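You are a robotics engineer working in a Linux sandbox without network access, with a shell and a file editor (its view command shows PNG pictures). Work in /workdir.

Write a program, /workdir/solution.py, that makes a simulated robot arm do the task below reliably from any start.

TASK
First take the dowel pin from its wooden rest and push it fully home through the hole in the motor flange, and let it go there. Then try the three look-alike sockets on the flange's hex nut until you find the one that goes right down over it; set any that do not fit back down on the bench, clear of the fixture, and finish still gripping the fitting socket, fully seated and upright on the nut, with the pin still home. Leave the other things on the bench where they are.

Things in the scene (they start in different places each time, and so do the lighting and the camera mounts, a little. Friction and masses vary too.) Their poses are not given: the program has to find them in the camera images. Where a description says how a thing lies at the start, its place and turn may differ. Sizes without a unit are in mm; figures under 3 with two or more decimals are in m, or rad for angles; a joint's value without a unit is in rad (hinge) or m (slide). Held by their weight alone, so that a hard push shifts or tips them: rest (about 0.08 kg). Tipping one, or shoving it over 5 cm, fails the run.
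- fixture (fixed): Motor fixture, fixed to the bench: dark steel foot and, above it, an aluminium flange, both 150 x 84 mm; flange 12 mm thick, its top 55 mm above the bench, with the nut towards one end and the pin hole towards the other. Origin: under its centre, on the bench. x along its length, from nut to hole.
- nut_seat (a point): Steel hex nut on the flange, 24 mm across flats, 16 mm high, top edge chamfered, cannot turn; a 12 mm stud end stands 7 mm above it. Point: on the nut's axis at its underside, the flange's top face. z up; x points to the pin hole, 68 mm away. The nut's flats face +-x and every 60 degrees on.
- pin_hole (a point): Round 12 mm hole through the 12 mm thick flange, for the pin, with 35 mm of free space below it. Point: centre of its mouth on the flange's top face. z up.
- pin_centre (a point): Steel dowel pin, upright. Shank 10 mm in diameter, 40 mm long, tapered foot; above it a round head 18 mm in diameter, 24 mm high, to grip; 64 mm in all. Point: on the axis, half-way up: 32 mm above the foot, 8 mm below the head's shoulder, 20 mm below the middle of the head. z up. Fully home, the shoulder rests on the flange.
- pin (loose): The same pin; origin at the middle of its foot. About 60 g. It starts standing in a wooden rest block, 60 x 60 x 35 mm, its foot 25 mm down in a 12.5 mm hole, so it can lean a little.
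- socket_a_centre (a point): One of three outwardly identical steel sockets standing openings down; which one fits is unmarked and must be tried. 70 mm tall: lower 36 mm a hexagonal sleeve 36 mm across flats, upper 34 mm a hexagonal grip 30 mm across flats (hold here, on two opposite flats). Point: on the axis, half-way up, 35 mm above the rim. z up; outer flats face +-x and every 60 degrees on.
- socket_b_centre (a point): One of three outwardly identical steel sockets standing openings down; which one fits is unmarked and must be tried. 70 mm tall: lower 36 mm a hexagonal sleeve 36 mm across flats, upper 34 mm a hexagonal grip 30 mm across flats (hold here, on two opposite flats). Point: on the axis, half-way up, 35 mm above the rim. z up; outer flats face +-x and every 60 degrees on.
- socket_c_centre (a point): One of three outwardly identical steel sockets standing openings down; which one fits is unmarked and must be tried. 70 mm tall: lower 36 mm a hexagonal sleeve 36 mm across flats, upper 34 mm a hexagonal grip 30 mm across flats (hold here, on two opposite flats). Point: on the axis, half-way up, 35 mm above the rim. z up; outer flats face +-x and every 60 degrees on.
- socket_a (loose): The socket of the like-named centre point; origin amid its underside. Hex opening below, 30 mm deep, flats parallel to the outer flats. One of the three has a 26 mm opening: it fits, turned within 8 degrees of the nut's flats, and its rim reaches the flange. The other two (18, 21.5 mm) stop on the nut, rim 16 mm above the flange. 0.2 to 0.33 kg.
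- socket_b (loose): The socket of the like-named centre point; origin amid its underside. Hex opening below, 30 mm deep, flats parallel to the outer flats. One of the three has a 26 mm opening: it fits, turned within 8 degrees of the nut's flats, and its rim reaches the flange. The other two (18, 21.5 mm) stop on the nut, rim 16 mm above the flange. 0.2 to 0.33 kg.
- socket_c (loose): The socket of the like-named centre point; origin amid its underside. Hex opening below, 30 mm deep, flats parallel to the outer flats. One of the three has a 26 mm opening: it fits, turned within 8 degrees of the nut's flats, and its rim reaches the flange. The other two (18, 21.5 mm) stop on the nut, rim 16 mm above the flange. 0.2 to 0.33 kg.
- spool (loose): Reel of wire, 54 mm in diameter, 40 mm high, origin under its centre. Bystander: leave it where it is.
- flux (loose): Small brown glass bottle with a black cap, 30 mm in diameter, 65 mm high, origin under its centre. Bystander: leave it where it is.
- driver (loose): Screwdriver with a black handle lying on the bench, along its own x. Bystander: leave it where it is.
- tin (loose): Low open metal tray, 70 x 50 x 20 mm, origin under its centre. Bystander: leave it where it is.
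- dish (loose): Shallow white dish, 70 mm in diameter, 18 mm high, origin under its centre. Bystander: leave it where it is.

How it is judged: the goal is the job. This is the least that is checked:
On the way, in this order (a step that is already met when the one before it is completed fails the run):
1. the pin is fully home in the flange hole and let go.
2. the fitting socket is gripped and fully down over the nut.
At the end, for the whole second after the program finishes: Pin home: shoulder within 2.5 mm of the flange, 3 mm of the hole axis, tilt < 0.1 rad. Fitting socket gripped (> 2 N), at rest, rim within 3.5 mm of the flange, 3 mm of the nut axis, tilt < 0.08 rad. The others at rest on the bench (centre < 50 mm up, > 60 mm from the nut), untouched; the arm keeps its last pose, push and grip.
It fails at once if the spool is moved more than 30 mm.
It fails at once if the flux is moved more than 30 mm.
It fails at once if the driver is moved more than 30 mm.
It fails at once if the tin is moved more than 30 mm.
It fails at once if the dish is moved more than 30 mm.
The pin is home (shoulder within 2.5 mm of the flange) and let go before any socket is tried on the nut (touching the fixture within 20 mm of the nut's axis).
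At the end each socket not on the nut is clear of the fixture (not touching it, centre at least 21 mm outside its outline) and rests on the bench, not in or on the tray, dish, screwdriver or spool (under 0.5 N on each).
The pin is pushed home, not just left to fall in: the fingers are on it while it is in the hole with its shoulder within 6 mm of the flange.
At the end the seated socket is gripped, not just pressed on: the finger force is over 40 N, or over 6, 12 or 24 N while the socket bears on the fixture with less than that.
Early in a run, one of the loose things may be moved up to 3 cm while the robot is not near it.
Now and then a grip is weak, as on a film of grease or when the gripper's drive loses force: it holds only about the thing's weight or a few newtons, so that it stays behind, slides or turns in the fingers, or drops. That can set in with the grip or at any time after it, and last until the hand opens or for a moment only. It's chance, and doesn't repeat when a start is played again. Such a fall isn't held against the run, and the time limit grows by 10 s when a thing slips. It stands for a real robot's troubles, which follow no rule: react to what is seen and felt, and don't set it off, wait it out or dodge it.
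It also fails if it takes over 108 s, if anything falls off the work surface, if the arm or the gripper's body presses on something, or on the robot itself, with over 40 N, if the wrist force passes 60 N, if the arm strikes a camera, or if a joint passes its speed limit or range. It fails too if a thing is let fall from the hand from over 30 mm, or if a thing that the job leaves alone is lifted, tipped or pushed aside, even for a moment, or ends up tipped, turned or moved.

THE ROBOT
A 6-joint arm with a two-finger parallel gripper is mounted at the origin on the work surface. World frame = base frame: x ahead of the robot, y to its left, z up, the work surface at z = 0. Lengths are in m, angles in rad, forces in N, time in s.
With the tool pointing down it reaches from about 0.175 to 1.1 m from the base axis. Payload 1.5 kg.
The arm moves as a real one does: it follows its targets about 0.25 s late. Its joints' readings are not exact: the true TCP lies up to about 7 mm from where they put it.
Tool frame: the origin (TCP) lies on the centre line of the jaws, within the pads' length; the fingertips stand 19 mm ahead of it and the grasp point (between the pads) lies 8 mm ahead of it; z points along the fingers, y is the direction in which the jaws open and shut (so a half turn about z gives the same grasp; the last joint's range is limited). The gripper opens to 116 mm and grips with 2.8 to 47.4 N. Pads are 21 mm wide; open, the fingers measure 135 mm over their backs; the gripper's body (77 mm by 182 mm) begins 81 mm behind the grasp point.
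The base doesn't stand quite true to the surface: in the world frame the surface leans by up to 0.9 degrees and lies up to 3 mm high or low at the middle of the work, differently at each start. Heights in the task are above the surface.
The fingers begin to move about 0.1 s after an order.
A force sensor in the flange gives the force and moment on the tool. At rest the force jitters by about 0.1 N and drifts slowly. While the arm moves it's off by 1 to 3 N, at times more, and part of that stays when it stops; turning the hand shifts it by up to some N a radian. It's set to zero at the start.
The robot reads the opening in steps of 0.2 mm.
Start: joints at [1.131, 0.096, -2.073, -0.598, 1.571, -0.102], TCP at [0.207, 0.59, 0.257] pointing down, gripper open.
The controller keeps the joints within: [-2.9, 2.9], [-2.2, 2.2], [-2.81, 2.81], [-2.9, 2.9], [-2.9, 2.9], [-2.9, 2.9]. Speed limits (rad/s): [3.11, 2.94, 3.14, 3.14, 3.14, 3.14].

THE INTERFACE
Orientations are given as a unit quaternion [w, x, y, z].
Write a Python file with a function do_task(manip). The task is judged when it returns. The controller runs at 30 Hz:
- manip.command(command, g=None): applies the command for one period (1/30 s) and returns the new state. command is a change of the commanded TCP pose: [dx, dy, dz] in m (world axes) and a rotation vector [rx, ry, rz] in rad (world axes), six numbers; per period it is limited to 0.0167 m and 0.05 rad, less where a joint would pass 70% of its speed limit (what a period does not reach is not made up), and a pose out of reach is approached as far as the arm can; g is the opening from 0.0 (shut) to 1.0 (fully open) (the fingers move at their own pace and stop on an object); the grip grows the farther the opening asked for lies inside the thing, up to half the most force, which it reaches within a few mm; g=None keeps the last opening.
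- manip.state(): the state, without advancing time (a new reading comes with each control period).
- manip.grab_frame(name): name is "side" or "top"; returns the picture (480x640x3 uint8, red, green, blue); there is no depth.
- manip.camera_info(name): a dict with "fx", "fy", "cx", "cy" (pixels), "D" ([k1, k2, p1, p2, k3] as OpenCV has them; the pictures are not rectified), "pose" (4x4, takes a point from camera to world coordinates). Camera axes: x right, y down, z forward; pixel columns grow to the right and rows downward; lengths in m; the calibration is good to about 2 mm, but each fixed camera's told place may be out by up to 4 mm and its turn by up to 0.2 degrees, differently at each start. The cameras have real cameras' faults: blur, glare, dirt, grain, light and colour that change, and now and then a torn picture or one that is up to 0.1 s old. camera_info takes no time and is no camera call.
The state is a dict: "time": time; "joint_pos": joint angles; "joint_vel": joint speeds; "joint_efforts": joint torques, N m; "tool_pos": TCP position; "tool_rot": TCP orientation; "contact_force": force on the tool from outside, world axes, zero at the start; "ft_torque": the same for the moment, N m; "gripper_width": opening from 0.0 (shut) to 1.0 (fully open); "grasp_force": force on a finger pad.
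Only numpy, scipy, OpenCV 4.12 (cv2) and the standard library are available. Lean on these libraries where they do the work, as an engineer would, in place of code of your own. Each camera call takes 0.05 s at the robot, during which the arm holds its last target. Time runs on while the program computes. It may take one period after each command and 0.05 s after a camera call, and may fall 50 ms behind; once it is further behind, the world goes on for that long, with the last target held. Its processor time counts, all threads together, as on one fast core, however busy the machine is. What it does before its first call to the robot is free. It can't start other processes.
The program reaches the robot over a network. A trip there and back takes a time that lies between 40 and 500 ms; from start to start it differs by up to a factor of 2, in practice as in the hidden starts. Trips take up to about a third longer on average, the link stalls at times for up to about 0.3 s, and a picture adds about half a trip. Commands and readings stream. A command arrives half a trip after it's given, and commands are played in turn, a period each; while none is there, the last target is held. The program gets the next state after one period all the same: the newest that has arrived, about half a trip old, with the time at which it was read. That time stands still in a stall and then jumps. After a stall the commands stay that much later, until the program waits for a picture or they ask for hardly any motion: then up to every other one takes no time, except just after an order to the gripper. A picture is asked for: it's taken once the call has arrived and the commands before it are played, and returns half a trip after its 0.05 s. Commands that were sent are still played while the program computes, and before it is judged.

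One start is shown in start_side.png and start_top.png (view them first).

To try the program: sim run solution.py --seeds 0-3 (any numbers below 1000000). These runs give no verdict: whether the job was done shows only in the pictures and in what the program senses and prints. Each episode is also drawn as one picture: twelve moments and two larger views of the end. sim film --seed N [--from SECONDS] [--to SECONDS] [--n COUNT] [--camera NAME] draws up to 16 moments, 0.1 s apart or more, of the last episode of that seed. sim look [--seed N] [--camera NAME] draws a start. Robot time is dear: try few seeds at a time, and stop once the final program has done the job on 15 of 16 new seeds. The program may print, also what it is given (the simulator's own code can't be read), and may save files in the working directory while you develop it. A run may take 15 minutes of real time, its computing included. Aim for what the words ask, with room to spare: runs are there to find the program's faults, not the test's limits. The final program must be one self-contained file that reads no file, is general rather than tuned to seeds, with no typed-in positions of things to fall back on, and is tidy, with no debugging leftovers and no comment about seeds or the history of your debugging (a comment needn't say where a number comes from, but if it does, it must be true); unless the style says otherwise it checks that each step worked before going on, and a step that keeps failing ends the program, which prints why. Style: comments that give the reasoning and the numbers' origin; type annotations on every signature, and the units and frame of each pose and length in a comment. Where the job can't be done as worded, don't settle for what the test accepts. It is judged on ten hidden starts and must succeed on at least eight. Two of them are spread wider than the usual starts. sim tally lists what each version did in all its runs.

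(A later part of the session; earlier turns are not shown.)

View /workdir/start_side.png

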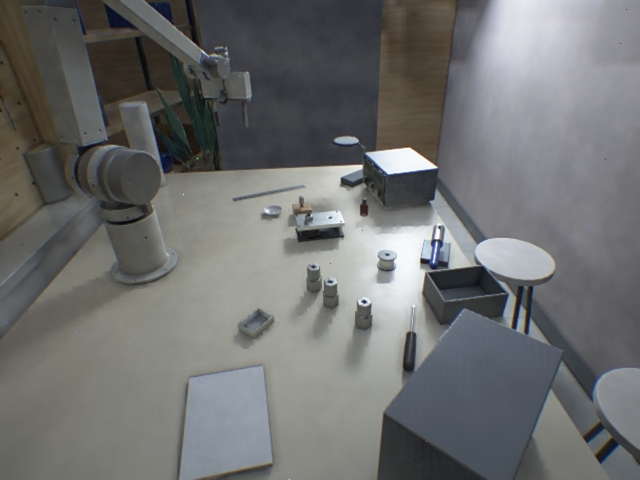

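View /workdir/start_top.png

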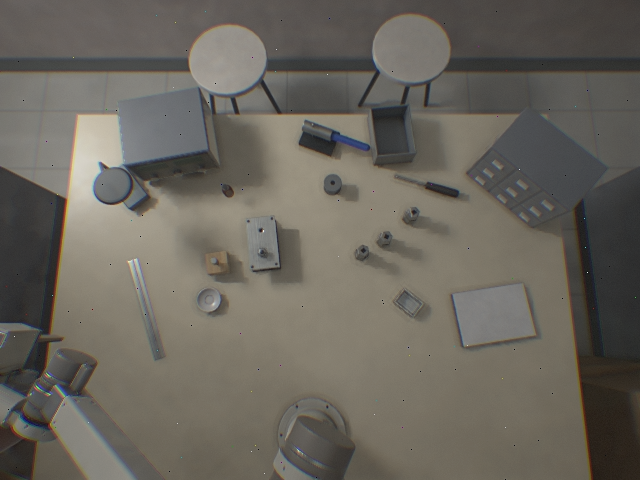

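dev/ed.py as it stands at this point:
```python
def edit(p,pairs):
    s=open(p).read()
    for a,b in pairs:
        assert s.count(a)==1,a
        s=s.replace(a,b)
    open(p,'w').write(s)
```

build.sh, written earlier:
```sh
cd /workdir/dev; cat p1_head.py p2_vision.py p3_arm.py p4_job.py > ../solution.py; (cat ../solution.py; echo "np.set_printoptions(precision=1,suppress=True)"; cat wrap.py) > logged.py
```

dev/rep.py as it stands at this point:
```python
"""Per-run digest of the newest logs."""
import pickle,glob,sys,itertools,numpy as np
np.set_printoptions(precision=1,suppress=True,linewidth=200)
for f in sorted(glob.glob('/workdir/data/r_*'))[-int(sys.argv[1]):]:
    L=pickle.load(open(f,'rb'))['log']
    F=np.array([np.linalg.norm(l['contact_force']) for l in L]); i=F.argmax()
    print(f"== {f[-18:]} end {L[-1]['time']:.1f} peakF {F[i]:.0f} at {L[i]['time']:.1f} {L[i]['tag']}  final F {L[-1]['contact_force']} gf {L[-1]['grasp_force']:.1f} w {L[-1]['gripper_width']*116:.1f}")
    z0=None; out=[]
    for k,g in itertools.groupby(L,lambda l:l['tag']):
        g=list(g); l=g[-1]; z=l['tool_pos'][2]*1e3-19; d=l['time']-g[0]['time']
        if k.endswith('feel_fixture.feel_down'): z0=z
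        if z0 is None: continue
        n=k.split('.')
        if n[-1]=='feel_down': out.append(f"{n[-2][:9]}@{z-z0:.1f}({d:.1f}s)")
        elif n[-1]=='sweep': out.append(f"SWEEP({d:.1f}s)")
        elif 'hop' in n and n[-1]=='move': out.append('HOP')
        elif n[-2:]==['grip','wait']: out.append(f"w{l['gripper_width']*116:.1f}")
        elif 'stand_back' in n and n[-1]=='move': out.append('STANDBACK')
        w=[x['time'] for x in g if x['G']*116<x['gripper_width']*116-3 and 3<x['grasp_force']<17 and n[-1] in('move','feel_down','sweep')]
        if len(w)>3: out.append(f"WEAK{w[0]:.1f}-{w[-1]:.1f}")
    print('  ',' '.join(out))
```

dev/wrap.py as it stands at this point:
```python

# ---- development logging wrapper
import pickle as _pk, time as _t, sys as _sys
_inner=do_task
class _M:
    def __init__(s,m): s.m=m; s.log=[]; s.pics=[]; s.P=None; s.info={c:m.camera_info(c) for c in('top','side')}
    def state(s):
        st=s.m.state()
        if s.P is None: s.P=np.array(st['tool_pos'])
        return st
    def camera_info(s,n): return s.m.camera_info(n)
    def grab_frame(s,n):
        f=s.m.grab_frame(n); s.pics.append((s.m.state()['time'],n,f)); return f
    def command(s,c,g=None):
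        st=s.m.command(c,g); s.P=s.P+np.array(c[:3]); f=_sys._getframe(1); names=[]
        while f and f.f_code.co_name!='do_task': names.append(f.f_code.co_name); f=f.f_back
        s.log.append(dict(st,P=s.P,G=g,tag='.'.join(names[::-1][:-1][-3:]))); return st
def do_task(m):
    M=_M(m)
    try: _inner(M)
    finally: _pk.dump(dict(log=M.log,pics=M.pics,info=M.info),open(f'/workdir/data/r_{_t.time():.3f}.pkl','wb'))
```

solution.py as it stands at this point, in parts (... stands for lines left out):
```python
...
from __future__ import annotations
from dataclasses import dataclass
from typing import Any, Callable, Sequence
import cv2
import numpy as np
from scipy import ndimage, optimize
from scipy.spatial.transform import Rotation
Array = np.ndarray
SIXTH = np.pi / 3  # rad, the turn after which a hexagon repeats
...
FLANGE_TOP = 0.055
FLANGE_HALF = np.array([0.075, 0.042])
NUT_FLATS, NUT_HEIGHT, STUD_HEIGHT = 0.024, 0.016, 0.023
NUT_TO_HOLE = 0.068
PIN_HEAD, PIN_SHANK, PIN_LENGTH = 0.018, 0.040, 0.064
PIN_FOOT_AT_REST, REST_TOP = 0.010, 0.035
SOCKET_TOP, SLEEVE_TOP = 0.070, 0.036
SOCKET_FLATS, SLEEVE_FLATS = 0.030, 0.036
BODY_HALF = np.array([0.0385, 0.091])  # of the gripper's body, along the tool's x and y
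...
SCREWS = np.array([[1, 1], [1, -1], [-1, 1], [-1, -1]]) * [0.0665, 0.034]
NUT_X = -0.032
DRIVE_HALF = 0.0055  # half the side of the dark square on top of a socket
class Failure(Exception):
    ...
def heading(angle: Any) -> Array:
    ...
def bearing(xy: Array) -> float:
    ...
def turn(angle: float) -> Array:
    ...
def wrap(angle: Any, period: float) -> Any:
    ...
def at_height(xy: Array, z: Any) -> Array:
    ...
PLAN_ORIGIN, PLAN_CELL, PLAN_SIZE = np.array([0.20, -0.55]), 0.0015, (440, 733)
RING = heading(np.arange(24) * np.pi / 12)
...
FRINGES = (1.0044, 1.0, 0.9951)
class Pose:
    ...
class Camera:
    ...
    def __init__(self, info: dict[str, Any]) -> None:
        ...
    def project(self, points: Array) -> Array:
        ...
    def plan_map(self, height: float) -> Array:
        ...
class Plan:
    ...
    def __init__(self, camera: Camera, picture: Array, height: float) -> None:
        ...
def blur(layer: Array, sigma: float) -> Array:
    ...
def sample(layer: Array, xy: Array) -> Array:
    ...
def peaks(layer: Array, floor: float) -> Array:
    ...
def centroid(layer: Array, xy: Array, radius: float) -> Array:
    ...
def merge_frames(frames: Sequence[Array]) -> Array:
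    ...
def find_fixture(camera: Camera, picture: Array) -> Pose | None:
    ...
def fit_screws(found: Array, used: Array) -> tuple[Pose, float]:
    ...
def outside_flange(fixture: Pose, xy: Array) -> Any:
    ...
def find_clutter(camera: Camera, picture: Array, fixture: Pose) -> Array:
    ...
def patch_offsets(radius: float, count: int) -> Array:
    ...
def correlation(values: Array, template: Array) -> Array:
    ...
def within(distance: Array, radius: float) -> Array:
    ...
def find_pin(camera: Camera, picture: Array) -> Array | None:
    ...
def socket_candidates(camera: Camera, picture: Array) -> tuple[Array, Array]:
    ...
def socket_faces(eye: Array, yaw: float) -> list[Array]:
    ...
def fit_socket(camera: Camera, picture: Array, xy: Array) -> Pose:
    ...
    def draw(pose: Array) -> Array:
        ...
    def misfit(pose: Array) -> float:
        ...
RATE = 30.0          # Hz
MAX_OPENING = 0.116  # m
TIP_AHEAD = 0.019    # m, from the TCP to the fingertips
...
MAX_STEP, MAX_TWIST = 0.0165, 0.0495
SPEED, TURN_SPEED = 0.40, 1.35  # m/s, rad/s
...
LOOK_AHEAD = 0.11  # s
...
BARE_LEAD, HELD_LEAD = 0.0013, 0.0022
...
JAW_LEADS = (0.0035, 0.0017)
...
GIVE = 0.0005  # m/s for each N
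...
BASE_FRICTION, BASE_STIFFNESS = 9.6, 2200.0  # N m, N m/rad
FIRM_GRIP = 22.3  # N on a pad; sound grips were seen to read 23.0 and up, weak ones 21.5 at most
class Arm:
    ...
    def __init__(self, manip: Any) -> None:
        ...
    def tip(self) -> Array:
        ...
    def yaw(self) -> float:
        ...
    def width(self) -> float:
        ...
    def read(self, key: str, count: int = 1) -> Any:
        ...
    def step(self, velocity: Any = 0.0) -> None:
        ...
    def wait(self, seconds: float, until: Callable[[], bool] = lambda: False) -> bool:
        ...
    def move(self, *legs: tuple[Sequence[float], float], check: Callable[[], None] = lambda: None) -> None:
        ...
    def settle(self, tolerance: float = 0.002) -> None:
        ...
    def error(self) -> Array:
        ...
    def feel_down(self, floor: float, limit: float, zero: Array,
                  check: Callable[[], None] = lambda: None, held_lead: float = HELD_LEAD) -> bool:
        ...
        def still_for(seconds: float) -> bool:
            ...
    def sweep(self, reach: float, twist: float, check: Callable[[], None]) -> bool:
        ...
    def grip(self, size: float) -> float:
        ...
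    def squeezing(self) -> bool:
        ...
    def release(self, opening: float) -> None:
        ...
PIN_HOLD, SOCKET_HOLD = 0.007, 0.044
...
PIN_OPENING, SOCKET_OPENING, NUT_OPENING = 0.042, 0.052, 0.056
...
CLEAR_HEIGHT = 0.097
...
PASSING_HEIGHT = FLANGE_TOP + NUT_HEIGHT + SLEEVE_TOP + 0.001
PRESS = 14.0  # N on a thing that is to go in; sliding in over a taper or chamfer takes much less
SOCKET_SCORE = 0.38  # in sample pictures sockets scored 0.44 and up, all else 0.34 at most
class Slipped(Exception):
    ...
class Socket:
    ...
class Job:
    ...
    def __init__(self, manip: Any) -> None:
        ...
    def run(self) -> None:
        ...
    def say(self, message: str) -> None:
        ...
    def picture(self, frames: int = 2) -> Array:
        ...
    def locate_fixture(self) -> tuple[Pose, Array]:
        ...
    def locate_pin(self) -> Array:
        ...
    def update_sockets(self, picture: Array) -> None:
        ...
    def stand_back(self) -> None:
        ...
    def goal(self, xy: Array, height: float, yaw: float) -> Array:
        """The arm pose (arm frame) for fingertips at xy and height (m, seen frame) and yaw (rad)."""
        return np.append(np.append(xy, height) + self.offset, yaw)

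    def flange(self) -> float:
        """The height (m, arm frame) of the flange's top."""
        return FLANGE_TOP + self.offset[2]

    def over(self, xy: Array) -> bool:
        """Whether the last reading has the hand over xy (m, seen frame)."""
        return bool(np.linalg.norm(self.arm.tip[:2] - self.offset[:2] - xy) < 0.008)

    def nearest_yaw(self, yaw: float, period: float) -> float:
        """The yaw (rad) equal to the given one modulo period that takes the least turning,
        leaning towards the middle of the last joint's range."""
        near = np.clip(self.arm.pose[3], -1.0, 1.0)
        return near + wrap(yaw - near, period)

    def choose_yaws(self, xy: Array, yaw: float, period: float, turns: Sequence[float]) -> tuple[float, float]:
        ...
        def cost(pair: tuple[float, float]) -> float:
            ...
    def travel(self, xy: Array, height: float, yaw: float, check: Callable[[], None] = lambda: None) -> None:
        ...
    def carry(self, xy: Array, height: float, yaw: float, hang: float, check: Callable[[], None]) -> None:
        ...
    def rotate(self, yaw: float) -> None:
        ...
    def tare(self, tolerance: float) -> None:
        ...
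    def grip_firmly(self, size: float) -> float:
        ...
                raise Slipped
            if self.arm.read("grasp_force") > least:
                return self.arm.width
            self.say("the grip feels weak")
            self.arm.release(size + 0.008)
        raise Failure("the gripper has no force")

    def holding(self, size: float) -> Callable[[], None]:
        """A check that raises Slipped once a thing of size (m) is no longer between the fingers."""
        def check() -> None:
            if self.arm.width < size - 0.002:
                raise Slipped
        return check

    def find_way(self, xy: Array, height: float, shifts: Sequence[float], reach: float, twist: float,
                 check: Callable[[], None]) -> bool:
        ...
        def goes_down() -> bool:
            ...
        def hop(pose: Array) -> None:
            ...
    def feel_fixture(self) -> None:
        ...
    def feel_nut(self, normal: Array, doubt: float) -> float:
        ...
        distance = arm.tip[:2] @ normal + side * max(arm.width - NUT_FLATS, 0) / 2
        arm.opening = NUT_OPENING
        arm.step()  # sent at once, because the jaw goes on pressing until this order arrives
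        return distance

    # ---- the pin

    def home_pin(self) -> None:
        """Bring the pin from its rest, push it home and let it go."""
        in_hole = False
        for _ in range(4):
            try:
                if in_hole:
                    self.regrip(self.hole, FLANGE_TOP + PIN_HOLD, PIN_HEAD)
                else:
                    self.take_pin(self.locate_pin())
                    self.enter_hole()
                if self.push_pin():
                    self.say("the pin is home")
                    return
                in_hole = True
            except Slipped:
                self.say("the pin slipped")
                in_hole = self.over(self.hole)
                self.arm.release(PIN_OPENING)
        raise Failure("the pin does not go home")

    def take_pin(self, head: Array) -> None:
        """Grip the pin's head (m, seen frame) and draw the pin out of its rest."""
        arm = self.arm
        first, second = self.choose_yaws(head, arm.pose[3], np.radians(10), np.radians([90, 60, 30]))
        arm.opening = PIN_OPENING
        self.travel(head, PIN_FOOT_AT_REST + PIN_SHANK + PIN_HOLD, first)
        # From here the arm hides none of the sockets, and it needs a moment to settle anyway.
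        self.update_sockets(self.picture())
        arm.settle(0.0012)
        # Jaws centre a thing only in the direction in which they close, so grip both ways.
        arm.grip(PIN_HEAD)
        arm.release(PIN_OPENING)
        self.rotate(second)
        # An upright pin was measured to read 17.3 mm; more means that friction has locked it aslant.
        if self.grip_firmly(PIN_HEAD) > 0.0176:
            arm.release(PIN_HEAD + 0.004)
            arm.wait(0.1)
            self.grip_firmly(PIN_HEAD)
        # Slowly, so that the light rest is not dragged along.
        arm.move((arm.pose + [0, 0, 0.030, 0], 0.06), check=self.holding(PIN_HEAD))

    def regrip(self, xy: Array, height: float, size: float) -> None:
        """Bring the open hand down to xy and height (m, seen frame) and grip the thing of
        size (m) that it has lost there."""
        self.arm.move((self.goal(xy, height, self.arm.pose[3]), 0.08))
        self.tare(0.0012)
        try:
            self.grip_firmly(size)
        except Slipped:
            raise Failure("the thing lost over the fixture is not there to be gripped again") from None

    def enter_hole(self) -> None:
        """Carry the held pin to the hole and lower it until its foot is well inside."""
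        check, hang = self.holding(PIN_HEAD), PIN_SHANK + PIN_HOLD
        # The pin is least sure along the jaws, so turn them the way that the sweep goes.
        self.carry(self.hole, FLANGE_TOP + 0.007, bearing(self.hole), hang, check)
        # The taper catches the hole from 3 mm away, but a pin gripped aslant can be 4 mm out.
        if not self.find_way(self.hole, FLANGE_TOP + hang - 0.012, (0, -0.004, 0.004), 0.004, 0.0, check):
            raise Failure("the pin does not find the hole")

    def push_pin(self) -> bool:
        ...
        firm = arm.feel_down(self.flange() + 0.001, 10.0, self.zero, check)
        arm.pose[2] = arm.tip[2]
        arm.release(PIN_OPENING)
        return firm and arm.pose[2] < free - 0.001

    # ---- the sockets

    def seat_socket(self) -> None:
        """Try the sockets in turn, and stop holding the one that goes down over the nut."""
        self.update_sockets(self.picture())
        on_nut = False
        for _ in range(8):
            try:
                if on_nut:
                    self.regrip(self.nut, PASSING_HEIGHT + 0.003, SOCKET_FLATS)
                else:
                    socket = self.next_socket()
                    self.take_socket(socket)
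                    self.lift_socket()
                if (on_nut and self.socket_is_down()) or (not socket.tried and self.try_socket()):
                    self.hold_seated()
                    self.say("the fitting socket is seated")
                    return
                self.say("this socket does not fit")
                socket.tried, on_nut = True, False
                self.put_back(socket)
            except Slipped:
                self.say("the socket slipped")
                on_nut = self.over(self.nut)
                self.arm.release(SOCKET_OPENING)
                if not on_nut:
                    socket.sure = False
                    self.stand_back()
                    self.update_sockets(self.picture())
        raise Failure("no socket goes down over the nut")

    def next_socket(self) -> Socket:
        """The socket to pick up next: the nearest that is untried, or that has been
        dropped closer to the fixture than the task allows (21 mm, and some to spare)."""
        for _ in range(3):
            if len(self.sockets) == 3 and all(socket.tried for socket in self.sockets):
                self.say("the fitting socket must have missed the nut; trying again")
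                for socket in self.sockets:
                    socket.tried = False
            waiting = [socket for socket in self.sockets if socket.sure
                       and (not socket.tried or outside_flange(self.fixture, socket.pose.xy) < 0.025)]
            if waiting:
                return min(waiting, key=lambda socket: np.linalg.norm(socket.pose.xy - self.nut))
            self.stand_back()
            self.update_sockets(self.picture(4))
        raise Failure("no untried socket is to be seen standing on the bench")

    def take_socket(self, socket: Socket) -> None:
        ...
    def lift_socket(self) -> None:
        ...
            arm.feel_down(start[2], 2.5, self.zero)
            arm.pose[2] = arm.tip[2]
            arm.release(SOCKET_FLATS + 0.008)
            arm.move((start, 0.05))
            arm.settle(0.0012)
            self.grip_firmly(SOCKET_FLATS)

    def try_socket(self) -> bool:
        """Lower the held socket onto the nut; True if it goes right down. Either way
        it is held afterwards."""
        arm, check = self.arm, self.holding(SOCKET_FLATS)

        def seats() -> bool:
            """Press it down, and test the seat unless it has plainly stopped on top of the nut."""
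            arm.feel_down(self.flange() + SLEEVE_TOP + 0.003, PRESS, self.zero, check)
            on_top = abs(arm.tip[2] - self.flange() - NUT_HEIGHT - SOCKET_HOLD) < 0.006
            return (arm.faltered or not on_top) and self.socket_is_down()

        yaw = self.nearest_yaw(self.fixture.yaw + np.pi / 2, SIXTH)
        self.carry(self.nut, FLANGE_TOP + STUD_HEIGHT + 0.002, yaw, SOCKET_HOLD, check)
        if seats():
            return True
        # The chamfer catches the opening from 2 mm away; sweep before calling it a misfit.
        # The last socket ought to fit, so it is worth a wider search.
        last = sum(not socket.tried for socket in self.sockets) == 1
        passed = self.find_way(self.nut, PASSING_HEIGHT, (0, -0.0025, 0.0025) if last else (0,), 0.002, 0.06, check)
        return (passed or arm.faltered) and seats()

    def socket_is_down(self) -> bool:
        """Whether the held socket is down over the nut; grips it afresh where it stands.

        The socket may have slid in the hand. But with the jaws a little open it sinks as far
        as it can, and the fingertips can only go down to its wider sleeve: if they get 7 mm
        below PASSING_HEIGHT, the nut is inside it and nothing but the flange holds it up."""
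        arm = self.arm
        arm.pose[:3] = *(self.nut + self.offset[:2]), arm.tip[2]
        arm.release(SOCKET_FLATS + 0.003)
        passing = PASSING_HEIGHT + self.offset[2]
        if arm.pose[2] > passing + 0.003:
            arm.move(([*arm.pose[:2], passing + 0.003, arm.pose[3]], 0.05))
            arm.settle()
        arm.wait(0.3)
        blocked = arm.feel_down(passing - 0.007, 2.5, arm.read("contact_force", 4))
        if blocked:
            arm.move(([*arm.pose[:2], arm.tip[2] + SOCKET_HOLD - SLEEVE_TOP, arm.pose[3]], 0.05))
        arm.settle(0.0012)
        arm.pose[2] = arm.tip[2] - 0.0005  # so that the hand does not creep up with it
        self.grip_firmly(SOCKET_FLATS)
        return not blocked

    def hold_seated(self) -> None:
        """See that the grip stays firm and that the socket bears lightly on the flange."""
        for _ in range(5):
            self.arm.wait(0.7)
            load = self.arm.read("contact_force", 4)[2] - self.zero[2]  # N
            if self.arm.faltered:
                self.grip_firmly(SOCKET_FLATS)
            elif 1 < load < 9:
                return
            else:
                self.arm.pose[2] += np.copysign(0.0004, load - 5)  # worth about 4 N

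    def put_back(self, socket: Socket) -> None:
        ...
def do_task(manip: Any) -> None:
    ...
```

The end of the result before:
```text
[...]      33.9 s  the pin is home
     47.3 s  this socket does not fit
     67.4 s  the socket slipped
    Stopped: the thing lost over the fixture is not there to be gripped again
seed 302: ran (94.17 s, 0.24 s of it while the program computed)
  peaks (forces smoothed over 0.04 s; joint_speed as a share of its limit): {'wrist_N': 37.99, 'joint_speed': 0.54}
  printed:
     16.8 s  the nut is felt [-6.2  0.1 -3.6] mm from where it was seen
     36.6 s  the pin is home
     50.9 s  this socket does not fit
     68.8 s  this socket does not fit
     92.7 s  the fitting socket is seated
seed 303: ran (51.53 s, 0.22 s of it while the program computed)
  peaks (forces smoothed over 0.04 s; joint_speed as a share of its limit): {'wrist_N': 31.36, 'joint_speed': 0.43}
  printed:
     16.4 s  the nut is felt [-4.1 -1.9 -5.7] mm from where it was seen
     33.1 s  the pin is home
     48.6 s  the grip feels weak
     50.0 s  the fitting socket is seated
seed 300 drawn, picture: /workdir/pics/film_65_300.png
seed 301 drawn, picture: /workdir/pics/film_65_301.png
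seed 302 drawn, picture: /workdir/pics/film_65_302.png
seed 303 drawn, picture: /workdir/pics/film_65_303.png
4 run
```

```bash
cd /workdir; sim film --seed 301 --from 57 --to 69 --n 16 --camera side
```

View /workdir/pics/film_65_301.png

```text
picture: /workdir/pics/part_3_301.png
```

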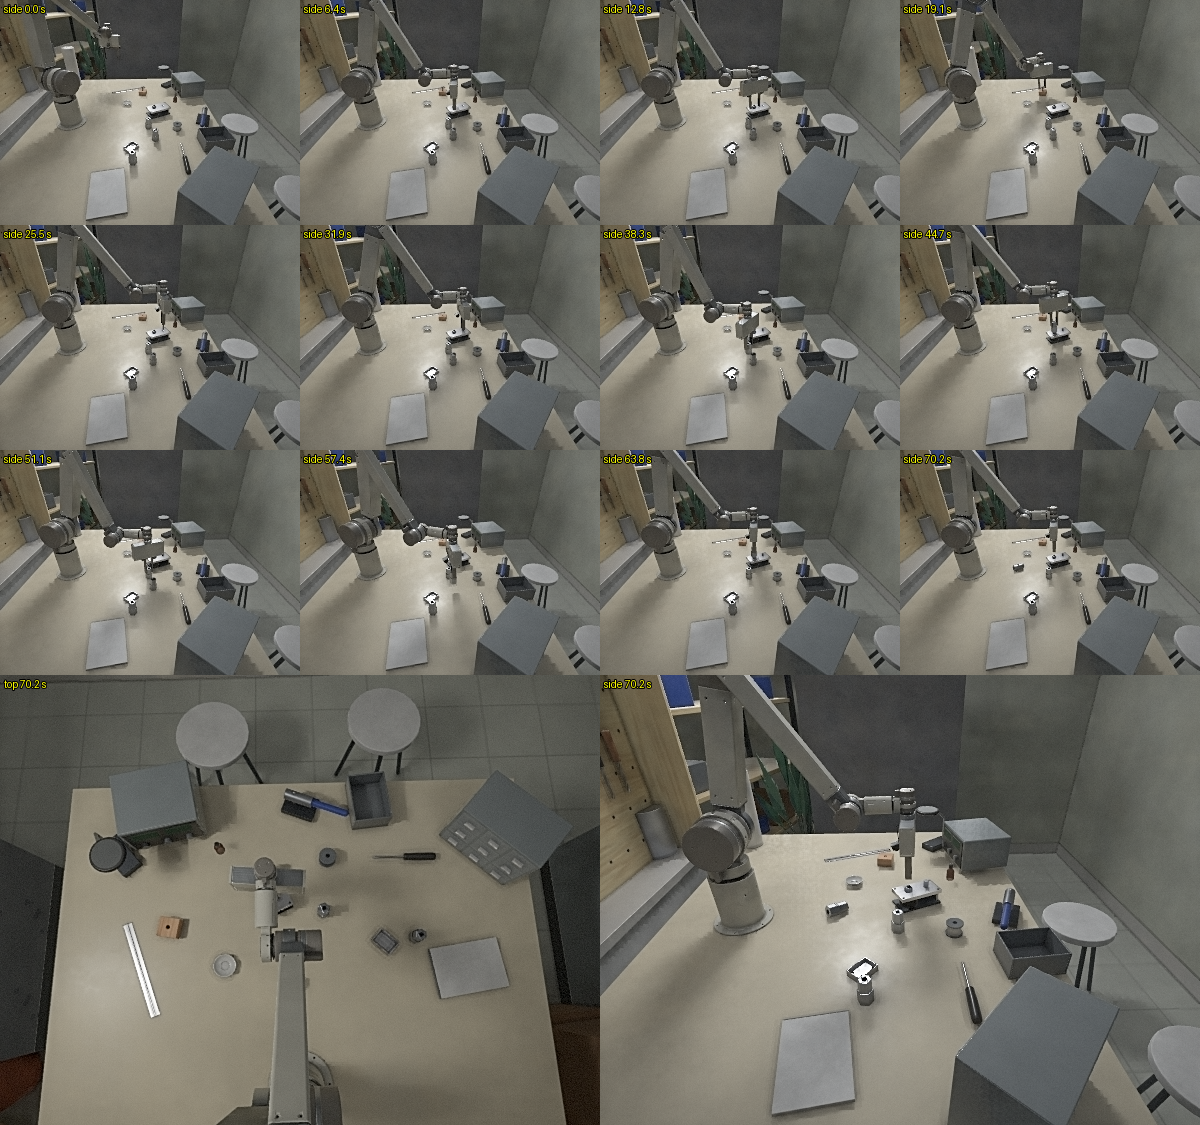

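```bash
cd /workdir; sim film --seed 301 --from 62 --to 68 --n 16 --camera side; python3 -c "
import cv2; im=cv2.imread('pics/part_4_301.png'); print(im.shape)"
```

View /workdir/pics/part_4_301.png

```text
picture: /workdir/pics/part_4_301.png
(900, 1200, 3)
```

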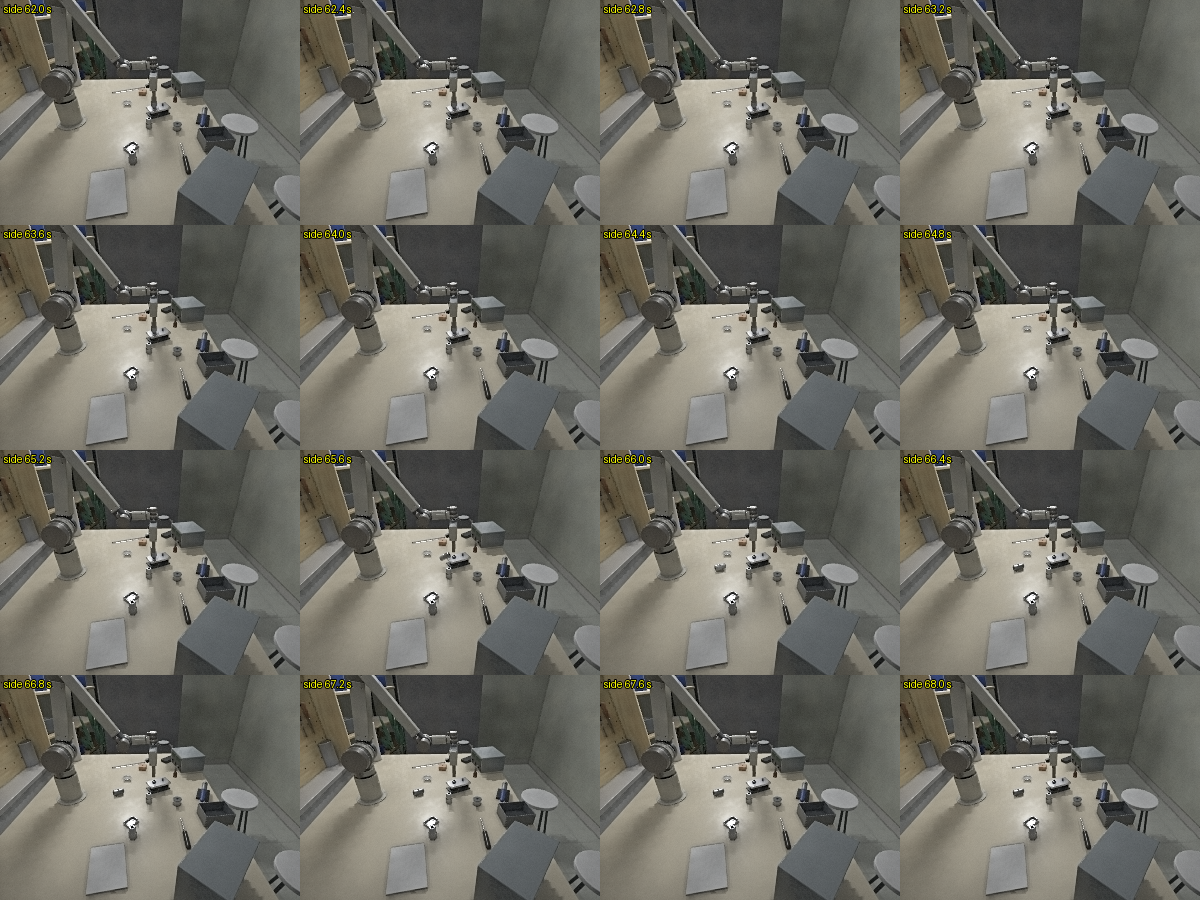

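```bash
cd /workdir; sim film --seed 301 --from 64.1 --to 65.6 --n 16 --camera side; sim film --seed 301 --from 59.5 --to 64.0 --n 16 --camera side; python3 - <<'E'
import cv2,numpy as np
rows=[]
for k in (6,5):
    im=cv2.imread(f'/workdir/pics/part_{k}_301.png'); T=[]
    for i in range(16):
        t=im[i//4*225:(i//4+1)*225,i%4*300:(i%4+1)*300]
        c=cv2.resize(t[80:125,138:168],None,fx=5,fy=5,interpolation=cv2.INTER_CUBIC); c[:12,:60]=t[:12,:60]; T.append(c)
    rows+= [np.hstack(T[:8]),np.hstack(T[8:])]
cv2.imwrite('/tmp/a.png',np.vstack(rows))
E
```

View /tmp/a.png

```text
picture: /workdir/pics/part_5_301.png
picture: /workdir/pics/part_6_301.png
```

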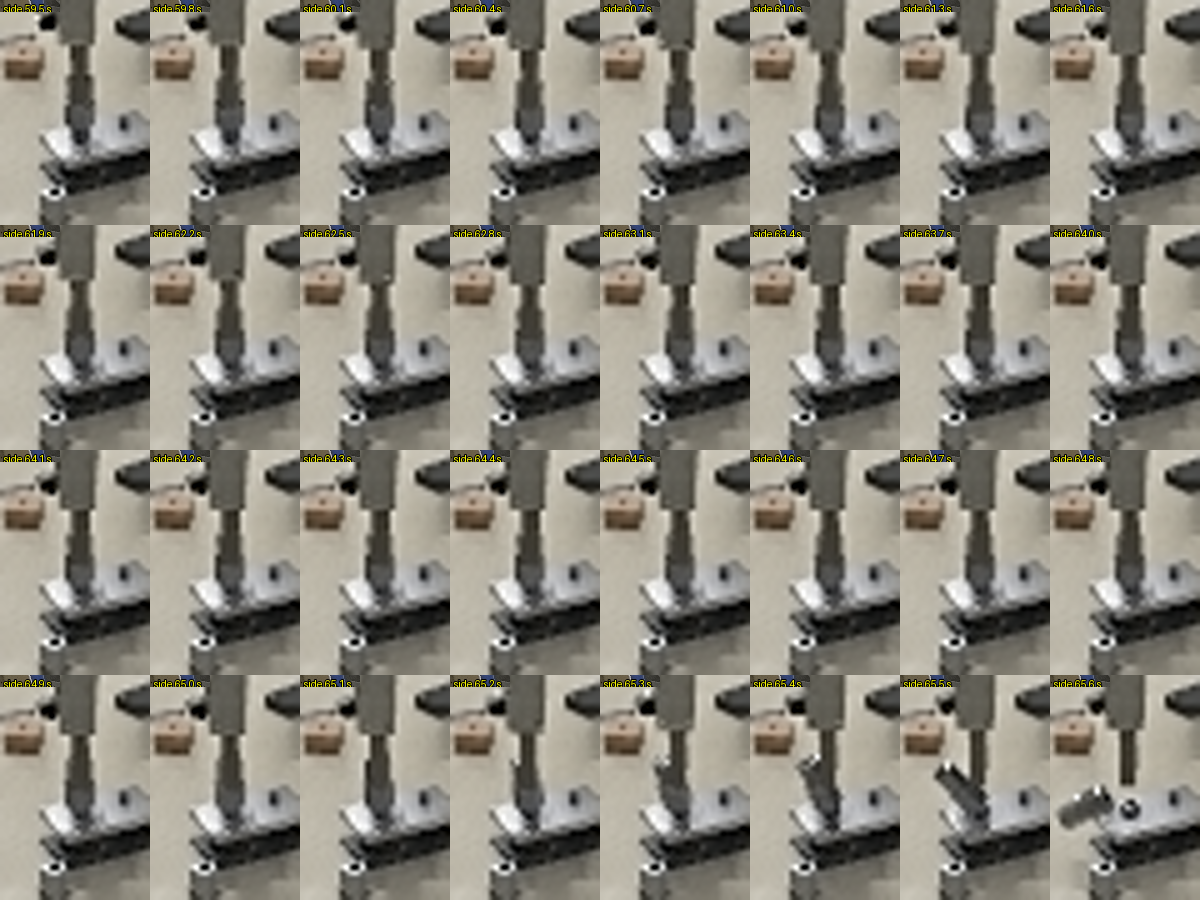

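```bash
cd /workdir; python3 - <<'E'
import sys; sys.path.insert(0,'dev')
from ed import edit
s=open('dev/p4_job.py').read()
a=s.index('    def try_socket('); b=s.index('    def socket_is_down(')
s=s[:a]+'''    def try_socket(self) -> bool:
        """Lower the held socket onto the nut; True if it goes right down. Either way
        it is held afterwards."""
        check = self.holding(SOCKET_FLATS)
        yaw = self.nearest_yaw(self.fixture.yaw + np.pi / 2, SIXTH)
        self.carry(self.nut, FLANGE_TOP + STUD_HEIGHT + 0.002, yaw, SOCKET_HOLD, check)
        if self.press_socket():
            return True
        # The chamfer catches the opening from 2 mm away; sweep before calling it a misfit.
        # The last socket ought to fit, so it is worth a wider search.
        last = sum(not socket.tried for socket in self.sockets) == 1
        passed = self.find_way(self.nut, PASSING_HEIGHT, (0, -0.0025, 0.0025) if last else (0,), 0.002, 0.06, check)
        return (passed or self.arm.faltered) and self.press_socket()

    def press_socket(self) -> bool:
        """Press the held socket down on the nut; True if it is then fully seated."""
        arm = self.arm
        arm.feel_down(self.flange() + SLEEVE_TOP + 0.003, PRESS, self.zero, self.holding(SOCKET_FLATS))
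        height = arm.tip[2] - self.offset[2]  # m, seen frame
        if not arm.faltered and abs(height - FLANGE_TOP - NUT_HEIGHT - SOCKET_HOLD) < 0.006:
            return False  # just where a socket on top of the nut stops the hand
        # One that stands on top may topple if let go, so first make sure that the nut is inside.
        return (height < PASSING_HEIGHT - 0.004 or self.resists_turning()) and self.socket_is_down()

    def resists_turning(self) -> bool:
        """Whether the held socket has the nut inside it, wherever it may have slid to in the hand.
        It then can't turn more than 8 degrees, so twice that turn prises the jaws apart."""
        arm, yaw, width = self.arm, self.arm.pose[3], self.arm.width
        self.rotate(yaw + 0.3)
        # Nine degrees askew is over 2 mm of extra width.
        resists = arm.wait(0.6, lambda: arm.width > width + 0.0008)
        self.rotate(yaw)
        return resists

'''+s[b:]
a=s.index('    def regrip('); b=s.index('    def enter_hole(')
s=s[:a]+s[b:]
a=s.index('    def home_pin('); b=s.index('    def take_pin(')
s=s[:a]+'''    def home_pin(self) -> None:
        """Bring the pin from its rest, push it home and let it go."""
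        held = False  # whether it has been gripped afresh in the hole
        for _ in range(4):
            try:
                if not held:
                    self.take_pin(self.locate_pin())
                    self.enter_hole()
                if self.push_pin():
                    self.say("the pin is home")
                    return
            except Slipped:
                self.say("the pin slipped")
            held = self.regrip(self.hole, FLANGE_TOP + PIN_HOLD, PIN_HEAD, PIN_OPENING)
        raise Failure("the pin does not go home")

'''+s[b:]
a=s.index('    def seat_socket('); b=s.index('    def next_socket(')
s=s[:a]+'''    def seat_socket(self) -> None:
        """Try the sockets in turn, and stop holding the one that goes down over the nut."""
        self.update_sockets(self.picture())
        held = False  # whether one has been gripped afresh on the nut
        for _ in range(8):
            try:
                if not held:
                    socket = self.next_socket()
                    self.take_socket(socket)
                    self.lift_socket()
                if not socket.tried and ((held and self.press_socket()) or self.try_socket()):
                    self.hold_seated()
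                    self.say("the fitting socket is seated")
                    return
                self.say("this socket does not fit")
                socket.tried, held = True, False
                self.put_back(socket)
            except Slipped:
                self.say("the socket slipped")
                # This height suits a socket that is over the nut as well as one on top of it.
                held = self.regrip(self.nut, PASSING_HEIGHT + 0.003, SOCKET_FLATS, SOCKET_OPENING)
                if not held:
                    socket.sure = False
                    self.stand_back()
                    self.update_sockets(self.picture())
        raise Failure("no socket goes down over the nut")

'''+s[b:]
open('dev/p4_job.py','w').write(s)
edit('dev/p4_job.py',[
('''    def over(self, xy: Array) -> bool:
        """Whether the last reading has the hand over xy (m, seen frame)."""
        return bool(np.linalg.norm(self.arm.tip[:2] - self.offset[:2] - xy) < 0.008)

''',''),
('''    def holding(''','''    def regrip(self, xy: Array, height: float, size: float, opening: float) -> bool:
        """Open to opening (m) after losing a thing of size (m). If that happened over xy, grip
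        there with the fingertips at height (m, seen frame); True if the thing is held again."""
        lost_there = np.linalg.norm(self.arm.tip[:2] - self.offset[:2] - xy) < 0.008
        self.arm.release(opening)
        if not lost_there:
            return False
        self.arm.move((self.goal(xy, height, self.arm.pose[3]), 0.08))
        self.tare(0.0012)
        try:
            self.grip_firmly(size)
        except Slipped:
            self.arm.release(opening)
            return False
        self.arm.faltered = True  # nothing is known of how deep it sits in the hand
        return True

    def holding('''),
('''        """Whether the held socket is down over the nut; grips it afresh where it stands.

        The socket may have slid in the hand. But with the jaws a little open it sinks as far
        as it can, and the fingertips can only go down to its wider sleeve: if they get 7 mm
        below PASSING_HEIGHT, the nut is inside it and nothing but the flange holds it up."""
''','''        """Whether the socket that has gone over the nut is fully down; grips it afresh there.

        It may have slid in the hand. But with the jaws a little open it sinks as far as it
        can, and the fingertips can only go down to its wider sleeve: if they get 7 mm below
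        PASSING_HEIGHT, it is well past the chamfer and nothing but the flange holds it up."""
''')])
E
sh dev/build.sh; awk 'length>120' solution.py
python3 - <<'E'
s=open('/workdir/dev/logged.py').read()
assert 'height < PASSING_HEIGHT - 0.004 or' in s
s=s.replace('height < PASSING_HEIGHT - 0.004 or','height < 0 or').replace('if not arm.faltered and abs(height','if False and abs(height')
open('/workdir/dev/injectC.py','w').write(s)
E
sim run dev/injectC.py --seeds 301; python3 dev/rep.py 1; python3 - <<'E'
import pickle,glob,numpy as np
from scipy.spatial.transform import Rotation as R
L=pickle.load(open(sorted(glob.glob('/workdir/data/r_*'))[-1],'rb'))['log']
for l in [l for l in L if 'resists' in l['tag']][::4]:
    x=R.from_quat(np.roll(l['tool_rot'],-1)).apply([1,0,0])
    print(f"{l['time']:.2f} {l['tag'][-14:]} yaw {np.degrees(np.arctan2(x[1],x[0])):.1f} F {l['contact_force'].round(0)} Tz {l['ft_torque'][2]:.2f} w {l['gripper_width']*116:.1f} gf {l['grasp_force']:.1f}")
E
```

```text
seed 301: stopped at 108.01 s: out of time (108.01 s, 0.5 s of it while the program computed)
  peaks (forces smoothed over 0.04 s; joint_speed as a share of its limit): {'wrist_N': 40.78, 'joint_speed': 0.43}
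  printed:
     16.3 s  the nut is felt [-2.4  2.6 -6.6] mm from where it was seen
     34.3 s  the pin is home
     49.1 s  this socket does not fit
     66.8 s  this socket does not fit
     94.7 s  this socket does not fit
    101.8 s  the fitting socket must have missed the nut; trying again
seed 301 drawn, picture: /workdir/pics/film_66_301.png
1 run
== 1799225637.744.pkl end 107.9 peakF 44 at 85.6 press_socket.resists_turning.wait  final F [ 0.9  3.7 -3.2] gf 23.7 w 30.0
   feel_fixt@0.0(4.6s) w17.3 w17.3 goes_down@35.3(4.0s) push_pin@4.9(4.4s) w30.2 press_soc@56.6(3.0s) SWEEP(2.0s) put_back@-10.9(1.1s) w29.8 press_soc@59.4(2.4s) SWEEP(1.8s) put_back@-11.0(1.1s) w30.0 press_soc@42.2(5.4s) SWEEP(2.2s) HOP press_soc@42.4(1.3s) put_back@-11.1(1.1s) w30.0
45.36 ng.rotate.move yaw -65.4 F [-0.  2. 13.] Tz 0.13 w 30.2 gf 23.7
45.49 ng.rotate.move yaw -65.4 F [-2.  1. 15.] Tz 0.12 w 30.2 gf 23.8
45.62 ng.rotate.move yaw -65.3 F [-2.  1. 16.] Tz 0.11 w 30.2 gf 23.8
45.75 ng.rotate.move yaw -63.3 F [-2.  1. 16.] Tz 0.04 w 30.2 gf 23.8
45.89 ng.rotate.move yaw -56.7 F [-1.  2. 14.] Tz 0.06 w 30.2 gf 23.7
46.02 s_turning.wait yaw -51.3 F [-0.  3. 14.] Tz 0.06 w 30.2 gf 23.7
46.16 s_turning.wait yaw -49.2 F [-0.  4. 14.] Tz 0.05 w 30.2 gf 23.6
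46.29 s_turning.wait yaw -48.6 F [ 0.  3. 14.] Tz 0.07 w 30.2 gf 23.6
46.42 s_turning.wait yaw -48.4 F [ 0.  4. 14.] Tz 0.05 w 30.2 gf 23.6
46.56 ng.rotate.move yaw -48.3 F [ 0.  4. 13.] Tz 0.06 w 30.2 gf 23.6
46.69 ng.rotate.move yaw -48.3 F [ 0.  4. 13.] Tz 0.05 w 30.2 gf 23.6
46.83 ng.rotate.move yaw -48.5 F [ 0.  4. 14.] Tz 0.12 w 30.2 gf 23.6
46.96 ng.rotate.move yaw -51.9 F [-1.  2. 14.] Tz 0.16 w 30.2 gf 23.7
63.33 ng.rotate.move yaw -5.4 F [-1.  4. 12.] Tz 0.03 w 29.8 gf 23.6
63.45 ng.rotate.move yaw -5.4 F [-1.  4. 13.] Tz 0.05 w 29.8 gf 23.6
63.59 ng.rotate.move yaw -5.4 F [-2.  4. 14.] Tz 0.04 w 29.8 gf 23.6
63.73 ng.rotate.move yaw -3.1 F [ 0.  5. 12.] Tz -0.00 w 29.8 gf 23.7
63.86 ng.rotate.move yaw 3.2 F [ 0.  5. 12.] Tz 0.01 w 29.8 gf 23.7
63.99 s_turning.wait yaw 8.6 F [ 1.  4. 12.] Tz 0.00 w 29.8 gf 23.7
64.12 s_turning.wait yaw 10.7 F [ 0.  4. 12.] Tz -0.01 w 29.8 gf 23.7
64.25 s_turning.wait yaw 11.3 F [ 0.  4. 12.] Tz -0.01 w 29.8 gf 23.7
64.39 s_turning.wait yaw 11.5 F [ 0.  4. 12.] Tz -0.02 w 29.8 gf 23.7
64.53 ng.rotate.move yaw 11.6 F [ 0.  4. 12.] Tz -0.01 w 29.8 gf 23.7
64.66 ng.rotate.move yaw 11.6 F [ 0.  4. 12.] Tz -0.01 w 29.8 gf 23.7
64.79 ng.rotate.move yaw 11.4 F [ 1.  4. 12.] Tz 0.02 w 29.8 gf 23.7
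64.92 ng.rotate.move yaw 8.0 F [ 1.  2. 12.] Tz 0.03 w 29.8 gf 23.6
84.99 ng.rotate.move yaw 54.6 F [-10.  -3.  19.] Tz -0.02 w 30.0 gf 23.8
85.12 ng.rotate.move yaw 54.6 F [-15.  -3.  25.] Tz -0.01 w 30.0 gf 23.9
85.26 ng.rotate.move yaw 54.8 F [-17.  -2.  26.] Tz -0.13 w 30.0 gf 23.9
85.39 ng.rotate.move yaw 57.1 F [-16.  -4.  26.] Tz -0.21 w 30.0 gf 23.9
85.53 ng.rotate.move yaw 63.4 F [-21.  -5.  32.] Tz -0.26 w 30.0 gf 24.0
85.66 s_turning.wait yaw 68.7 F [-21.  -4.  34.] Tz -0.49 w 30.2 gf 24.1
85.79 s_turning.wait yaw 70.8 F [-18.  -3.  30.] Tz -0.63 w 30.2 gf 24.1
85.92 s_turning.wait yaw 71.4 F [-17.  -3.  29.] Tz -0.65 w 30.4 gf 24.0
86.05 s_turning.wait yaw 71.6 F [-16.  -3.  29.] Tz -0.62 w 30.4 gf 24.0
86.19 ng.rotate.move yaw 71.7 F [-16.  -3.  28.] Tz -0.64 w 30.4 gf 24.0
86.33 ng.rotate.move yaw 71.7 F [-16.  -3.  28.] Tz -0.66 w 30.4 gf 24.0
86.46 ng.rotate.move yaw 71.5 F [-16.  -3.  29.] Tz -0.53 w 30.4 gf 24.0
86.59 ng.rotate.move yaw 68.2 F [-16.  -6.  27.] Tz -0.03 w 30.2 gf 24.0
92.99 ng.rotate.move yaw 54.6 F [-2.  3. 15.] Tz -0.01 w 29.8 gf 23.6
93.12 ng.rotate.move yaw 54.6 F [-3.  2. 20.] Tz -0.01 w 29.8 gf 23.7
93.26 ng.rotate.move yaw 54.6 F [-4.  1. 22.] Tz 0.00 w 29.8 gf 23.8
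93.39 ng.rotate.move yaw 56.9 F [-0.  2. 21.] Tz -0.06 w 29.8 gf 23.7
93.53 ng.rotate.move yaw 63.1 F [-4.  2. 24.] Tz -0.10 w 29.8 gf 23.8
93.66 s_turning.wait yaw 68.4 F [-4.  0. 21.] Tz -0.57 w 29.8 gf 23.8
93.78 s_turning.wait yaw 70.4 F [-3. -0. 19.] Tz -0.74 w 30.0 gf 23.8
93.92 s_turning.wait yaw 71.1 F [-2. -1. 18.] Tz -0.72 w 30.0 gf 23.8
94.06 s_turning.wait yaw 71.3 F [-2. -1. 18.] Tz -0.75 w 30.0 gf 23.8
94.19 ng.rotate.move yaw 71.4 F [-2. -1. 18.] Tz -0.80 w 30.0 gf 23.8
94.33 ng.rotate.move yaw 71.4 F [-2. -1. 18.] Tz -0.81 w 30.0 gf 23.8
94.46 ng.rotate.move yaw 71.2 F [-2. -1. 18.] Tz -0.63 w 30.0 gf 23.8
94.59 ng.rotate.move yaw 68.0 F [-2. -1. 18.] Tz -0.03 w 29.8 gf 23.8
```

```bash
cd /workdir; python3 - <<'E'
s=open('dev/p4_job.py').read()
a=s.index('    def resists_turning('); b=s.index('    def socket_is_down(')
s=s[:a]+'''    def resists_turning(self) -> bool:
        """Whether the held socket has the nut inside it, wherever it may have slid to in the
        hand. It then can't turn by more than 8 degrees, so it is tried with 19."""
        arm = self.arm
        yaw, width, torque = arm.pose[3], arm.width, arm.read("ft_torque", 3)[2]
        arm.pose[2] = arm.tip[2]  # pressing is not needed for this
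        self.rotate(yaw + 0.33)
        # The nut was measured to hold back with 0.6 N m or more, friction on top of it with
        # 0.13 at most. A weak grip can't put up that much, but is prised open instead.
        resists = arm.wait(0.6, lambda: torque - arm.read("ft_torque")[2] > 0.4 or arm.width > width + 0.0008)
        self.rotate(yaw)
        return resists

'''+s[b:]
open('dev/p4_job.py','w').write(s)
E
sh dev/build.sh; awk 'length>120' solution.py
python3 - <<'E'
s=open('/workdir/dev/logged.py').read()
inj=open('/workdir/dev/injectB.py').read(); inj=inj[inj.index('_cmd=_M.command'):].replace("'seats'","'press_socket'").replace("_sys._getframe(1)","_sys._getframe(1)")
s=s.replace('height < PASSING_HEIGHT - 0.004 or','height < 0 or').replace('if not arm.faltered and abs(height','if False and abs(height')
open('/workdir/dev/injectC.py','w').write(s+inj)
E
sim run dev/injectC.py --seeds 200; python3 - <<'E'
import pickle,glob,numpy as np
L=pickle.load(open(sorted(glob.glob('/workdir/data/r_*'))[-1],'rb'))['log']
import itertools
for k,g in itertools.groupby(L,lambda l:l['tag']):
    g=list(g)
    if g[0]['time']>55: print(f"{g[-1]['time']:.1f} {k} z{g[-1]['tool_pos'][2]*1e3-19:.1f} F{g[-1]['contact_force'].round(0)} Tz {min(l['ft_torque'][2] for l in g):.2f} w{g[-1]['gripper_width']*116:.1f}")
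E
```

```text
seed 200: ran (86.78 s, 0.46 s of it while the program computed)
  peaks (forces smoothed over 0.04 s; joint_speed as a share of its limit): {'wrist_N': 32.05, 'joint_speed': 0.44}
  printed:
     16.9 s  the nut is felt [-0.7  0.2 -1.7] mm from where it was seen
     32.1 s  the pin slipped
     35.1 s  the pin is home
     50.6 s  this socket does not fit
     50.7 s  the socket slipped
     52.0 s  this socket does not fit
     53.7 s  the grip faltered on the way
     74.5 s  the socket slipped
     85.3 s  the fitting socket is seated
seed 200 drawn, picture: /workdir/pics/film_67_200.png
1 run
61.4 release.wait.step z40.4 F[ 1. -0.  1.] Tz -0.04 w33.6
64.6 travel.move.step z70.4 F[-0. -0.  0.] Tz -0.03 w52.1
65.0 settle.wait.step z42.6 F[-0. -0. -0.] Tz -0.01 w52.1
65.5 take_socket.wait.step z42.5 F[-1.  0.  1.] Tz -0.01 w35.3
65.8 release.wait.step z42.3 F[-0.  0. -0.] Tz -0.01 w39.1
67.3 rotate.move.step z42.3 F[-0.  0.  0.] Tz -0.01 w52.1
67.8 grip.wait.step z42.3 F[0. 1. 0.] Tz -0.03 w29.8
68.4 lift_socket.move.step z45.7 F[ 0.  0. -3.] Tz 0.00 w29.8
70.1 travel.move.step z144.1 F[ 1.  2. -5.] Tz -0.02 w29.8
70.6 carry.move.step z135.7 F[ 1.  0. -2.] Tz -0.01 w29.8
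70.8 settle.wait.step z123.8 F[-0.  0. -4.] Tz -0.00 w29.8
74.5 press_socket.feel_down.step z104.0 F[-0.  0. -3.] Tz -0.03 w29.8
74.6 release.wait.step z103.8 F[-0. -0. -3.] Tz -0.01 w29.8
75.0 regrip.move.step z102.8 F[-0.  0. -0.] Tz -0.01 w50.3
75.9 settle.wait.step z108.4 F[-0.  0. -1.] Tz -0.02 w52.1
76.5 grip.wait.step z109.2 F[ 0.  0. -0.] Tz -0.00 w29.8
77.3 press_socket.feel_down.step z109.2 F[-2.  1.  7.] Tz -0.00 w29.8
77.9 rotate.move.step z109.3 F[-16.   6.  24.] Tz -0.22 w29.8
77.9 resists_turning.wait.step z109.3 F[-18.   6.  27.] Tz -0.41 w29.8
78.5 rotate.move.step z109.3 F[-4.  1.  8.] Tz -0.82 w30.0
78.8 release.wait.step z108.6 F[-0.  0. -0.] Tz -0.00 w32.5
79.1 socket_is_down.wait.step z108.3 F[ 0.  0. -0.] Tz -0.01 w33.1
83.5 socket_is_down.feel_down.step z99.8 F[-0.  0.  0.] Tz -0.02 w33.1
83.6 settle.wait.step z99.6 F[-0.  0.  0.] Tz -0.00 w33.1
83.9 grip.wait.step z99.1 F[-0.  0.  0.] Tz -0.02 w30.0
85.3 hold_seated.wait.step z99.1 F[-4.  1.  7.] Tz -0.02 w30.0
```

```bash
cd /workdir; sed -i 's/elif 1 < load < 9:/elif 1 < load < 7:/; s/load - 5)/load - 4)/' dev/p4_job.py; sh dev/build.sh; sim run solution.py --seeds 310-313
```

```text
seed 310: ran (81.68 s, 0.23 s of it while the program computed)
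  peaks (forces smoothed over 0.04 s; joint_speed as a share of its limit): {'wrist_N': 31.38, 'joint_speed': 0.43}
  printed:
     15.2 s  the nut is felt [-6.4 -2.9 -6.4] mm from where it was seen
     30.9 s  the pin is home
     43.7 s  this socket does not fit
     59.5 s  this socket does not fit
     80.3 s  the fitting socket is seated
seed 311: ran (52.0 s, 0.22 s of it while the program computed)
  peaks (forces smoothed over 0.04 s; joint_speed as a share of its limit): {'wrist_N': 32.37, 'joint_speed': 0.52}
  printed:
     14.5 s  the nut is felt [-6.8 -2.8 -2.1] mm from where it was seen
     31.8 s  the pin is home
     50.5 s  the fitting socket is seated
seed 312: ran (52.5 s, 0.25 s of it while the program computed)
  peaks (forces smoothed over 0.04 s; joint_speed as a share of its limit): {'wrist_N': 22.11, 'joint_speed': 0.43}
  printed:
     15.7 s  the nut is felt [ 4.8 -0.2 -4.9] mm from where it was seen
     23.9 s  the grip faltered on the way
     37.2 s  the pin is home
     51.1 s  the fitting socket is seated
seed 313: ran (82.06 s, 0.23 s of it while the program computed)
  peaks (forces smoothed over 0.04 s; joint_speed as a share of its limit): {'wrist_N': 35.89, 'joint_speed': 0.43}
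  printed:
     13.3 s  the nut is felt [-5.2 -8.6 -5.8] mm from where it was seen
     28.9 s  the pin is home
     44.5 s  this socket does not fit
     61.8 s  this socket does not fit
     80.6 s  the fitting socket is seated
seed 310 drawn, picture: /workdir/pics/film_71_310.png
seed 311 drawn, picture: /workdir/pics/film_71_311.png
seed 312 drawn, picture: /workdir/pics/film_71_312.png
seed 313 drawn, picture: /workdir/pics/film_71_313.png
4 run
```

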